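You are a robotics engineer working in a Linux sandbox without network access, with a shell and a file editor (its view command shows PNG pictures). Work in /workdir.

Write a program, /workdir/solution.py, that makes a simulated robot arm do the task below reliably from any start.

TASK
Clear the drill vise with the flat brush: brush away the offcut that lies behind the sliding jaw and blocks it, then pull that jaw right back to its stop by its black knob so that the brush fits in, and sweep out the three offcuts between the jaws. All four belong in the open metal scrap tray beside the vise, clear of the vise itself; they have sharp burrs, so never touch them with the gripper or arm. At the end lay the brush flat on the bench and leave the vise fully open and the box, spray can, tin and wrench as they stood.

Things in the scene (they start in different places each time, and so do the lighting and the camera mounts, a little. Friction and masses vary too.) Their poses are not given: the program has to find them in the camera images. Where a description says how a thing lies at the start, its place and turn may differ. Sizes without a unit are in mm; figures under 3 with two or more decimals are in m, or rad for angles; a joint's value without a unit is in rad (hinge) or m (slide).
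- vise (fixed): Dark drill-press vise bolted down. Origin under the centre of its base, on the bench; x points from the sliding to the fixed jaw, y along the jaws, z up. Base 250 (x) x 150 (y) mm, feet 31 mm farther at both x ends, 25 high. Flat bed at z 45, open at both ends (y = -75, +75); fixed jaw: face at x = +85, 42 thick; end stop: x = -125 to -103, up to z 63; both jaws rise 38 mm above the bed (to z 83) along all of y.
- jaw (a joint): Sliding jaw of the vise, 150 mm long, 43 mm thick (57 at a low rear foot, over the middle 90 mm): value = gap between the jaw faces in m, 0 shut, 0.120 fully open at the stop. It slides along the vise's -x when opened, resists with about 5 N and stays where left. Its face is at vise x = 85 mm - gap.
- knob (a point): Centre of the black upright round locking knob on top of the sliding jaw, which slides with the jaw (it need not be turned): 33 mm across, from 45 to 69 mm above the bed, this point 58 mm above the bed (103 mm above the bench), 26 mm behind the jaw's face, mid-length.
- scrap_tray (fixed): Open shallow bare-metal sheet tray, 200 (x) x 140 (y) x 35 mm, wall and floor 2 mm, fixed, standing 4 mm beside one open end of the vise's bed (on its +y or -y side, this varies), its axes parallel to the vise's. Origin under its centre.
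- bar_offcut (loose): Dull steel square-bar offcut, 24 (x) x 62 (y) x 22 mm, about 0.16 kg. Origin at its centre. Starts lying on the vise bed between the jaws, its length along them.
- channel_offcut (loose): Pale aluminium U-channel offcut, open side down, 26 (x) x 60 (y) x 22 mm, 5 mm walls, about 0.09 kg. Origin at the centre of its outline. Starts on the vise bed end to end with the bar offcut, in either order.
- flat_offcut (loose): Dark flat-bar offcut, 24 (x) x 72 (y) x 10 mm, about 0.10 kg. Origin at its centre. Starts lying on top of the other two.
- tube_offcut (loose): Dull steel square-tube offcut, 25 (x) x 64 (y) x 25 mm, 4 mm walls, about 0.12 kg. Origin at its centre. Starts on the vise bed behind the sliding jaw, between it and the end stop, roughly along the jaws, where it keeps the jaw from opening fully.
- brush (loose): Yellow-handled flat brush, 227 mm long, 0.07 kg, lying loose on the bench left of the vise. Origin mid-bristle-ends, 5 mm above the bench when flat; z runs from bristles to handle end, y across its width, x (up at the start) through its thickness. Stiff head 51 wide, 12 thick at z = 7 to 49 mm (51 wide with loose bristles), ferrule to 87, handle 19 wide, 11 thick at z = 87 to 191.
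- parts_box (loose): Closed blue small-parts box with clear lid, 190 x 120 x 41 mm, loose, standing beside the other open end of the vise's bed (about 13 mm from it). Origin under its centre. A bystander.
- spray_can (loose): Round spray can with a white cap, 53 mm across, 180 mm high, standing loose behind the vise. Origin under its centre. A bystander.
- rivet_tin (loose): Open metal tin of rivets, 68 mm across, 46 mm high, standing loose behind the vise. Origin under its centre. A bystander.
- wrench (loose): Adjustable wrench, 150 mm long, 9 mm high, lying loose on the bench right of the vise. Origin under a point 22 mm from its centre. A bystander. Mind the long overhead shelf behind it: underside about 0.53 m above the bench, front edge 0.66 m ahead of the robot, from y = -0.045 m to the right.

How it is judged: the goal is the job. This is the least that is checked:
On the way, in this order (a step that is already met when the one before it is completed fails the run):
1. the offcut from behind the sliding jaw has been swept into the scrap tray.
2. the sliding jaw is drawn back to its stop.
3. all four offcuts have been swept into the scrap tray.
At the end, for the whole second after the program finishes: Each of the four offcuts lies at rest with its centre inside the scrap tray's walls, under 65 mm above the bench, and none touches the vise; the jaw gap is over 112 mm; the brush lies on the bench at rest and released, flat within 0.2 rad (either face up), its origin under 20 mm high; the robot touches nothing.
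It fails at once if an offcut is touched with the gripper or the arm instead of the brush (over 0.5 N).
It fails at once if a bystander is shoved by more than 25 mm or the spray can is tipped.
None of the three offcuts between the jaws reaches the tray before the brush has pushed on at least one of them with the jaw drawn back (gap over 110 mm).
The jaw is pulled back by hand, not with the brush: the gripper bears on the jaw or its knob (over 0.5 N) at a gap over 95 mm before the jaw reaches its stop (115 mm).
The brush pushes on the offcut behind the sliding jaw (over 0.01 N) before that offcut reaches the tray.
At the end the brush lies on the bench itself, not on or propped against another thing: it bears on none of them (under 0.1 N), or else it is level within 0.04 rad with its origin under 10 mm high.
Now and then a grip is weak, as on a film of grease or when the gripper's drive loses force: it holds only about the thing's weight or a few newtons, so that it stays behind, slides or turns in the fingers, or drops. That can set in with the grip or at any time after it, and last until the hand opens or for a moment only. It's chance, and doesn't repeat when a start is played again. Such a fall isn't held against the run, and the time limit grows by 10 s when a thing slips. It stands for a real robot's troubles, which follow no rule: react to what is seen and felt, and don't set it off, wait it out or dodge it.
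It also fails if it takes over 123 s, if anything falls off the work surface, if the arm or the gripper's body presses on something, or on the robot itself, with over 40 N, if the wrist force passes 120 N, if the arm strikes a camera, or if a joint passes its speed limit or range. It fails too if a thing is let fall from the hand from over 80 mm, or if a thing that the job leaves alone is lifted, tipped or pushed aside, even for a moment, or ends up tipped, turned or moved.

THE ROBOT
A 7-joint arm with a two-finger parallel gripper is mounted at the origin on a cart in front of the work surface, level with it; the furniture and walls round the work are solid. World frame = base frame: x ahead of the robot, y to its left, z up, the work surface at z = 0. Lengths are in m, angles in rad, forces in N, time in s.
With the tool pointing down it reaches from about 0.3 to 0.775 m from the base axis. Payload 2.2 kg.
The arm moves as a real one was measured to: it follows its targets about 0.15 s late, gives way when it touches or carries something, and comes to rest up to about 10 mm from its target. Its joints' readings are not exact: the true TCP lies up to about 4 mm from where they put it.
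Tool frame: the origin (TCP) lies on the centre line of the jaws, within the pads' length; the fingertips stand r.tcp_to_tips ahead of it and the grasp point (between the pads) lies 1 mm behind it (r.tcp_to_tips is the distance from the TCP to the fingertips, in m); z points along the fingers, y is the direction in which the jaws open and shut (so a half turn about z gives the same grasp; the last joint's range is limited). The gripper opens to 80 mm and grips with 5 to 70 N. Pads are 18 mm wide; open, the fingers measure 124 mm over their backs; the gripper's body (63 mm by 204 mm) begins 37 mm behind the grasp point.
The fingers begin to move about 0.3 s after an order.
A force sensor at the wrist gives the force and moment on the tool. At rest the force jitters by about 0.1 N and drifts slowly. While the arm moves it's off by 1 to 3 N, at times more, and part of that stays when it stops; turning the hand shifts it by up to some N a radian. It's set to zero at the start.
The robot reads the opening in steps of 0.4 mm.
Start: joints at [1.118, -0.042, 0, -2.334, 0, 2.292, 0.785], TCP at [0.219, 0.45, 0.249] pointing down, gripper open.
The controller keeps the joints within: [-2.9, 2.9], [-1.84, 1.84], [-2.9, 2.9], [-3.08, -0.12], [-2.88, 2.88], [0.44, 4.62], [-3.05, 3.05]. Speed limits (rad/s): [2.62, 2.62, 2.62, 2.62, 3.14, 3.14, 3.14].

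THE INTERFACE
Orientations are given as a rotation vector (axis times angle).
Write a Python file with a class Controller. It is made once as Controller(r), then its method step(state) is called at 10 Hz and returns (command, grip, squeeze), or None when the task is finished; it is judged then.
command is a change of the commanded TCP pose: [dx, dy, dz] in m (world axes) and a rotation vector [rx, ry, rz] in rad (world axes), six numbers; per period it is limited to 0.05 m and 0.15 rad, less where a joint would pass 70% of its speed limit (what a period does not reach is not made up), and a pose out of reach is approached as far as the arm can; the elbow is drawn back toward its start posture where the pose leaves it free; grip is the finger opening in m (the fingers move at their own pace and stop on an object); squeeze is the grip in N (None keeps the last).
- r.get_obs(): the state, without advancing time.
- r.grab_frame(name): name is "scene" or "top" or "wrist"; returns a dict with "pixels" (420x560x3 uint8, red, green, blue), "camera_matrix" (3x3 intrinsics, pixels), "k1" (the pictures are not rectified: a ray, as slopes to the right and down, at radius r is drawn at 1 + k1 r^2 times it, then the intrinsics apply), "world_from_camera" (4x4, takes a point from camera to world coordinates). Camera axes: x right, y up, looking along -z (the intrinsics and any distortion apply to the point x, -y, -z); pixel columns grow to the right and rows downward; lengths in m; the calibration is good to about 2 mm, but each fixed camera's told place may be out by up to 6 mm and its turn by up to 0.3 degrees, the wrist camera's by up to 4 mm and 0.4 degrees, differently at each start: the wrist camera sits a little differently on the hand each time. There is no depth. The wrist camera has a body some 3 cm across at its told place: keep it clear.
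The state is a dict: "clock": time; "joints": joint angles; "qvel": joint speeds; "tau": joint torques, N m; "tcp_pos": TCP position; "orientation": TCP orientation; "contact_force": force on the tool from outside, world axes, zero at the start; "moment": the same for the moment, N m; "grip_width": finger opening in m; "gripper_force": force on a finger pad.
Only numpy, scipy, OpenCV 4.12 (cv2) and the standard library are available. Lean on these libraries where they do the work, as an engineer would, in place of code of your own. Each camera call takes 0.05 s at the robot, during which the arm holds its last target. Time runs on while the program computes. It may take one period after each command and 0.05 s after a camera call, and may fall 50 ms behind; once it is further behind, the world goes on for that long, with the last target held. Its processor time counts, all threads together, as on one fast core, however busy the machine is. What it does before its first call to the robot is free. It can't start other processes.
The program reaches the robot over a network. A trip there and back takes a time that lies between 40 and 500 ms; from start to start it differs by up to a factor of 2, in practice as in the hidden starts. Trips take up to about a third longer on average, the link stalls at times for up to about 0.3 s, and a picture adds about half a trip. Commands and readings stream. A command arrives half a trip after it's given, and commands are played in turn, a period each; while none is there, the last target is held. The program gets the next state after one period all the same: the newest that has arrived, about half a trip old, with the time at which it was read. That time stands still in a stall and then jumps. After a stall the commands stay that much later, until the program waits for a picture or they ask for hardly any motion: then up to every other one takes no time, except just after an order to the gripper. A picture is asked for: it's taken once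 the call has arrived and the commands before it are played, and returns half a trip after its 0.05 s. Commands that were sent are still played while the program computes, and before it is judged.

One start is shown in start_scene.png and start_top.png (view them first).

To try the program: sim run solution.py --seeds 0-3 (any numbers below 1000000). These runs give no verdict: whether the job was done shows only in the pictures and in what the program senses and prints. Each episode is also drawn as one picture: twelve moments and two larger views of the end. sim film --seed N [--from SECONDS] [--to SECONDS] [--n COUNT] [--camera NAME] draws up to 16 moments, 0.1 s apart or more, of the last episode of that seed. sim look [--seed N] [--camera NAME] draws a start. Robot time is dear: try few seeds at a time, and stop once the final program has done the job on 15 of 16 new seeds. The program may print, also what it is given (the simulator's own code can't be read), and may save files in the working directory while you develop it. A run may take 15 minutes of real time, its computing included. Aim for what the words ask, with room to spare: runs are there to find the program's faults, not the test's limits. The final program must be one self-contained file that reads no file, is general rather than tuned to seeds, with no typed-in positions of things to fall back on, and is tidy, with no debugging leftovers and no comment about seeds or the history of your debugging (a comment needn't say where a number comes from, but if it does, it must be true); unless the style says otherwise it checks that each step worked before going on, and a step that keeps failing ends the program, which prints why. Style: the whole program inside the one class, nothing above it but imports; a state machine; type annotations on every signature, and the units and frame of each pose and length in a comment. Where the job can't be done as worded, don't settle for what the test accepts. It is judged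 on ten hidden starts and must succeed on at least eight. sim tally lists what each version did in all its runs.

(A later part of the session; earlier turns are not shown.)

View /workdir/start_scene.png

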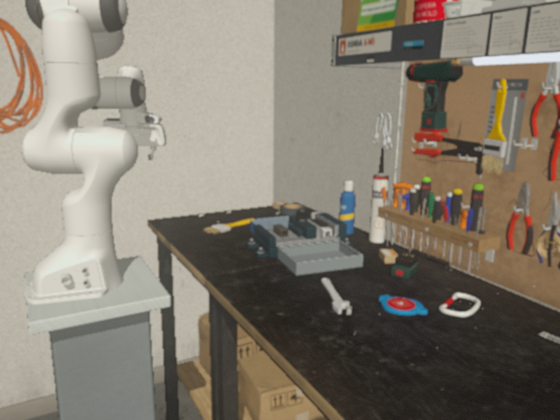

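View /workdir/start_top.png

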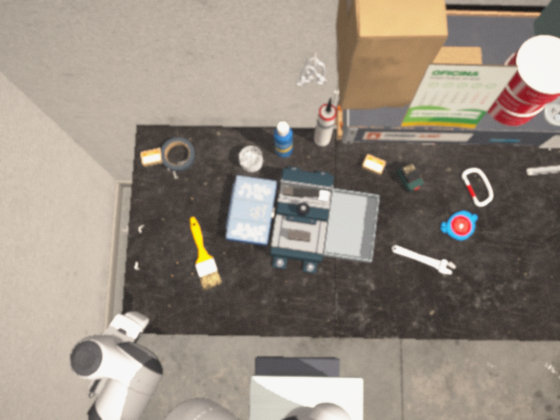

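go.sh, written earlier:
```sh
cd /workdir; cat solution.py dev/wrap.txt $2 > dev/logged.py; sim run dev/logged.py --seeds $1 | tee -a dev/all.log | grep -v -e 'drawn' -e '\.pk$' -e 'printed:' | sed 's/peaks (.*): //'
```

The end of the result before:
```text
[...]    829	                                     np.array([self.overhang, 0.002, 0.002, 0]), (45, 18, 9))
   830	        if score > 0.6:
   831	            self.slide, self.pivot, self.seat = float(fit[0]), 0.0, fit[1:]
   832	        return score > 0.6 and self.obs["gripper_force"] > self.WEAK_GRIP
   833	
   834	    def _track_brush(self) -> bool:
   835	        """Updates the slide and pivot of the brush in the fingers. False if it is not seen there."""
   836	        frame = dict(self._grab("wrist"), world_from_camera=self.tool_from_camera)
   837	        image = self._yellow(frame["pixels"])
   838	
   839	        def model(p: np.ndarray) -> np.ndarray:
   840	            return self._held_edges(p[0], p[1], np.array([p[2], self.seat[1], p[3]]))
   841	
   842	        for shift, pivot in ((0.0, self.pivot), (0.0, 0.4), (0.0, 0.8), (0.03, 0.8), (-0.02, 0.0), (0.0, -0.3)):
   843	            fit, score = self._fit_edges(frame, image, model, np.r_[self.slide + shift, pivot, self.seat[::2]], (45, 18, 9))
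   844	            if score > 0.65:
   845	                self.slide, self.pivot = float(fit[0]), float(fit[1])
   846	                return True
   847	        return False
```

```bash
cd /workdir/dev && cat tr.py; cat go.sh; grep -n "open_jaw" all.log | tail -12
```

```text
from lib import *
import sys
from kin import hand
np.set_printoptions(precision=1,suppress=True,linewidth=200,floatmode='fixed')
log,fr=load(sys.argv[1])
v=[x for x in fr if 'vise' in x['v']][-1]['v']['vise'];M=R.from_euler('z',-v[2]).as_matrix();o=np.r_[v[:2],0]
for l in log[::int(sys.argv[4]) if len(sys.argv)>4 else 1]:
    if float(sys.argv[2])<=l['clock']<=float(sys.argv[3]):
        print('%.2f'%l['clock'],l['state'][:5],'g',M@(l['goal'][:3]-o)*1e3,'m',M@(l['tcp_pos']-o)*1e3,'re',M@(R.from_rotvec(l['orientation'])*hand(*l['goal'][3:]).inv()).as_rotvec()*1e3,'b',M@l['bias'][:3]*1e3,'F',M@l['contact_force'],'qv%.1f'%abs(l['qvel']).max(),'w%.1f f%.0f'%(l['grip_width']*1e3,l['gripper_force']))
cd /workdir; cat solution.py dev/wrap.txt $2 > dev/logged.py; sim run dev/logged.py --seeds $1 | tee -a dev/all.log | grep -v -e 'drawn' -e '\.pk$' -e 'printed:' | sed 's/peaks (.*): //'
293:    [0.506  0.0461 0.1424] 1 gap 120.4 | 0 survey 94 | 3 pick 96 T2.2/2 91 91 ( s3 p0.00 f70) | 9 carry+1 93 ( s4 p0.14 f70) T1.1/1 91 ( s4 p0.14 f70) | 15 sweep | 21 lay_down 91 ( s4 p0.13 f70) T3.7/2 95 | 29 inspect 96 | 30 open_jaw 94 | 39 pick 96 T2.2/3 93 89 ( s1 p0.00 f70) | 46 carry+1 91 ( s1 p0.02 f70) T0.3/1 91 ( s1 p0.01 f70) | 52 sweep | 58 lay_down 93 ( s2 p0.67 f5) T1.9/1 96 | 66 inspect 95 | 68 pick 96 T2.4/3 91 91 ( s1 p0.00 f70) | 74 carry+1 91 ( s1 p0.01 f70) T0.3/1 91 ( s1 p0.01 f70) | 80 sweep | 86 lay_down 93 ( s1 p0.03 f70) T2.4/1 95 | 94 inspect 98 | 96 end
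301:    [ 0.565   0.1629 -0.1534] -1 gap 120.2 | 0 survey 94 | 3 pick 95 T2.5/2 91 91 ( s2 p0.07 f70) | 9 carry-1 93 ( s2 p0.09 f70) T-0.2/1 93 ( s2 p0.08 f70) | 17 sweep | 23 lay_down 91 ( s2 p0.08 f70) T3.6/1 96 | 33 inspect 94 | 35 open_jaw 95 | 44 pick 96 T2.4/2 91 91 ( s2 p0.00 f70) | 51 carry-1 93 ( s1 p0.13 f70) T-0.4/1 93 ( s1 p0.13 f70) | 59 sweep | 65 lay_down 91 ( s1 p0.14 f70) T2.5/1 96 | 75 inspect 96 | 77 end
307:    [0.509  0.0904 0.042 ] -1 gap 120.4 | 0 survey 96 | 3 pick 95 T2.5/1 91 91 ( s1 p0.01 f69) | 10 carry+1 89 ( s1 p0.01 f69) T0.9/1 91 ( s1 p0.01 f69) | 15 sweep | 21 lay_down 89 ( s1 p-0.01 f70) T2.8/2 96 | 28 inspect 97 | 31 open_jaw 92 | 39 pick 96 T2.5/2 91 91 ( s1 p0.01 f69) | 45 carry+1 89 ( s2 p0.01 f69) T0.1/0 86 ( s2 p0.01 f69) | 51 sweep | 56 lay_down 89 ( s2 p-0.03 f70) T2.2/0 95 | 64 inspect 97 | 66 end
313:    [0.5351 0.0826 0.0964] -1 gap 120.5 | 0 survey 97 | 3 pick 96 T2.5/2 91 89 ( s1 p0.00 f70) | 10 carry+1 91 ( s1 p0.01 f70) T3.4/1 91 ( s1 p0.01 f70) | 15 sweep | 21 lay_down 91 ( s1 p0.01 f70) T1.8/1 96 | 29 inspect 96 | 31 open_jaw 93 | 40 pick 97 T2.7/2 93 91 ( s1 p0.00 f70) | 46 carry+1 89 ( s1 p0.01 f70) T2.7/0 91 ( s1 p0.01 f70) | 52 sweep | 57 lay_down 91 ( s2 p-0.04 f70) T4.0/2 97 | 65 inspect 97 | 67 end
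319:    [ 0.5868  0.1469 -0.1351] -1 gap 120.2 | 0 survey 85 | 3 pick 94 T1.9/1 93 93 ( s-3 p0.00 f69) | 10 carry-1 91 ( s-2 p0.01 f69) T0.8/0 93 ( s-2 p0.01 f69) | 17 sweep | 23 lay_down 93 ( s-2 p0.00 f70) T1.4/2 97 | 32 inspect 80 | 34 open_jaw 68 | 43 pick 96 T1.9/1 89 93 ( s-2 p-0.00 f69) | 50 carry-1 91 ( s-2 p0.02 f69) T0.7/1 93 ( s-1 p0.01 f69) | 57 sweep | 63 lay_down 91 ( s-2 p0.07 f70) T5.4/1 96 | 71 inspect 75 | 74 end
325:    [ 0.5286  0.1013 -0.1324] -1 gap 120.8 | 0 survey 90 | 3 pick 94 T2.3/2 91 91 ( s2 p-0.00 f70) | 10 carry+1 89 ( s2 p0.01 f70) T1.1/0 91 ( s2 p0.01 f70) | 16 sweep | 22 lay_down 91 ( s2 p0.00 f70) T2.6/2 95 | 30 inspect 92 | 32 open_jaw 95 | 41 pick 97 T2.2/1 91 93 ( s2 p0.00 f70) | 49 carry-1 91 ( s1 p0.01 f70) T-0.3/1 91 ( s1 p0.02 f70) | 57 sweep | 63 lay_down 91 ( s2 p0.02 f70) T0.8/1 97 | 73 inspect 84 | 75 end
331:    [ 0.5839  0.0782 -0.1779] -1 gap 120.9 | 0 survey 96 | 3 pick 96 T2.9/2 91 91 ( s0 p0.01 f70) | 10 carry-1 91 ( s0 p0.01 f70) T-3.8/0 91 ( s1 p0.01 f70) | 18 sweep | 24 lay_down 89 ( s0 p0.00 f70) T2.3/1 97 | 33 inspect 92 | 35 open_jaw 87 | 44 pick 96 T2.7/1 91 91 ( s1 p0.00 f70) | 50 carry-1 91 ( s1 p0.01 f70) T-4.1/2 89 ( s1 p0.01 f70) | 58 sweep | 64 lay_down 91 ( s1 p0.03 f70) T0.2/1 95 | 74 inspect 96 | 76 end
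337:    [ 0.5829  0.1061 -0.0804] 1 gap 120.4 | 0 survey 94 | 3 pick 97 T2.3/1 91 95 ( s2 p0.01 f62) | 12 carry-1 95 ( s2 p0.01 f62) T-0.3/1 93 ( s2 p0.00 f62) | 17 sweep | 23 lay_down 89 ( s2 p-0.03 f70) T1.6/1 96 | 30 inspect 94 | 34 open_jaw 95 | 43 pick 96 T2.1/1 91 89 ( s1 p0.00 f70) | 51 carry-1 91 ( s1 p0.02 f70) T-1.6/0 91 ( s1 p0.01 f70) | 56 sweep | 62 lay_down 93 ( s1 p-0.06 f70) T4.0/1 96 | 69 inspect 96 | 73 end
343:    [0.4928 0.0835 0.0358] -1 gap 120.2 | 0 survey 94 | 3 pick 95 T2.4/2 91 91 ( s1 p0.00 f70) | 10 carry+1 91 ( s1 p0.01 f70) T-3.1/1 91 ( s1 p0.01 f70) | 15 sweep | 21 lay_down 91 ( s0 p0.01 f70) T2.3/1 94 | 29 inspect 95 | 31 open_jaw 96 | 40 pick 96 T2.4/1 91 91 ( s2 p-0.00 f70) | 47 carry+1 89 ( s2 p0.01 f70) T-3.8/0 91 ( s2 p0.01 f70) | 53 sweep | 59 lay_down 91 ( s2 p-0.01 f70) T1.8/1 95 | 66 inspect 96 | 69 end
359:    [ 0.5894  0.1362 -0.0691] -1 gap 120.3 90 | 0 survey 90 | 3 pick 97 T2.8/1 93 91 95 ( s1 p0.00 f70) | 12 carry-1 91 ( s1 p0.01 f70) T-1.4/1 95 ( s1 p0.01 f70) | 20 sweep | 26 lay_down 91 ( s1 p0.01 f70) T1.7/0 96 | 37 inspect 95 | 39 open_jaw 89 | 48 pick 97 T2.5/3 100 100 ( s28 p0.01 f70) | 56 carry-1 100 ( s28 p0.04 f70) T-2.2/1 100 ( s28 p0.04 f70) | 64 sweep | 70 lay_down 100 ( s28 p0.07 f70) T2.1/2 96 | 80 inspect 94 | 83 end
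366:    [0.5965 0.1667 0.1298] -1 gap 120.2 95 | 0 survey 95 | 3 pick 96 T2.6/1 91 91 ( s0 p-0.00 f70) | 9 carry-1 93 ( s0 p0.01 f70) T2.1/1 93 ( s0 p0.01 f70) | 17 sweep | 23 lay_down 91 ( s0 p-0.01 f70) T1.5/2 95 | 32 inspect 95 | 34 open_jaw 97 | 43 pick 96 T2.8/1 100 100 ( s29 p0.21 f70) T4.0/2 97 T3.0/1 97 100 ( s28 p0.01 f70) | 58 carry-1 100 ( s28 p0.04 f70) T1.7/1 100 ( s28 p0.04 f70) | 66 sweep | 71 lay_down 100 ( s28 p0.05 f70) T2.4/1 95 | 81 inspect 96 | 83 end
372:    [ 0.5868  0.1469 -0.1351] -1 gap 120.2 95 | 0 survey 92 | 3 pick 94 T1.9/1 93 93 ( s-3 p-0.00 f69) | 11 carry-1 91 ( s-3 p0.01 f69) T0.8/0 91 ( s-3 p0.01 f69) | 18 sweep | 24 lay_down 93 ( s-3 p-0.00 f70) T1.7/1 96 | 32 inspect 92 | 35 open_jaw 85 | 44 pick 96 T1.8/2 100 100 ( s26 p0.01 f69) | 50 carry-1 100 ( s26 p0.04 f69) T0.5/0 100 ( s26 p0.05 f69) | 57 sweep | 63 lay_down 100 ( s26 p0.08 f70) T3.4/1 97 | 71 inspect 89 | 74 end
```

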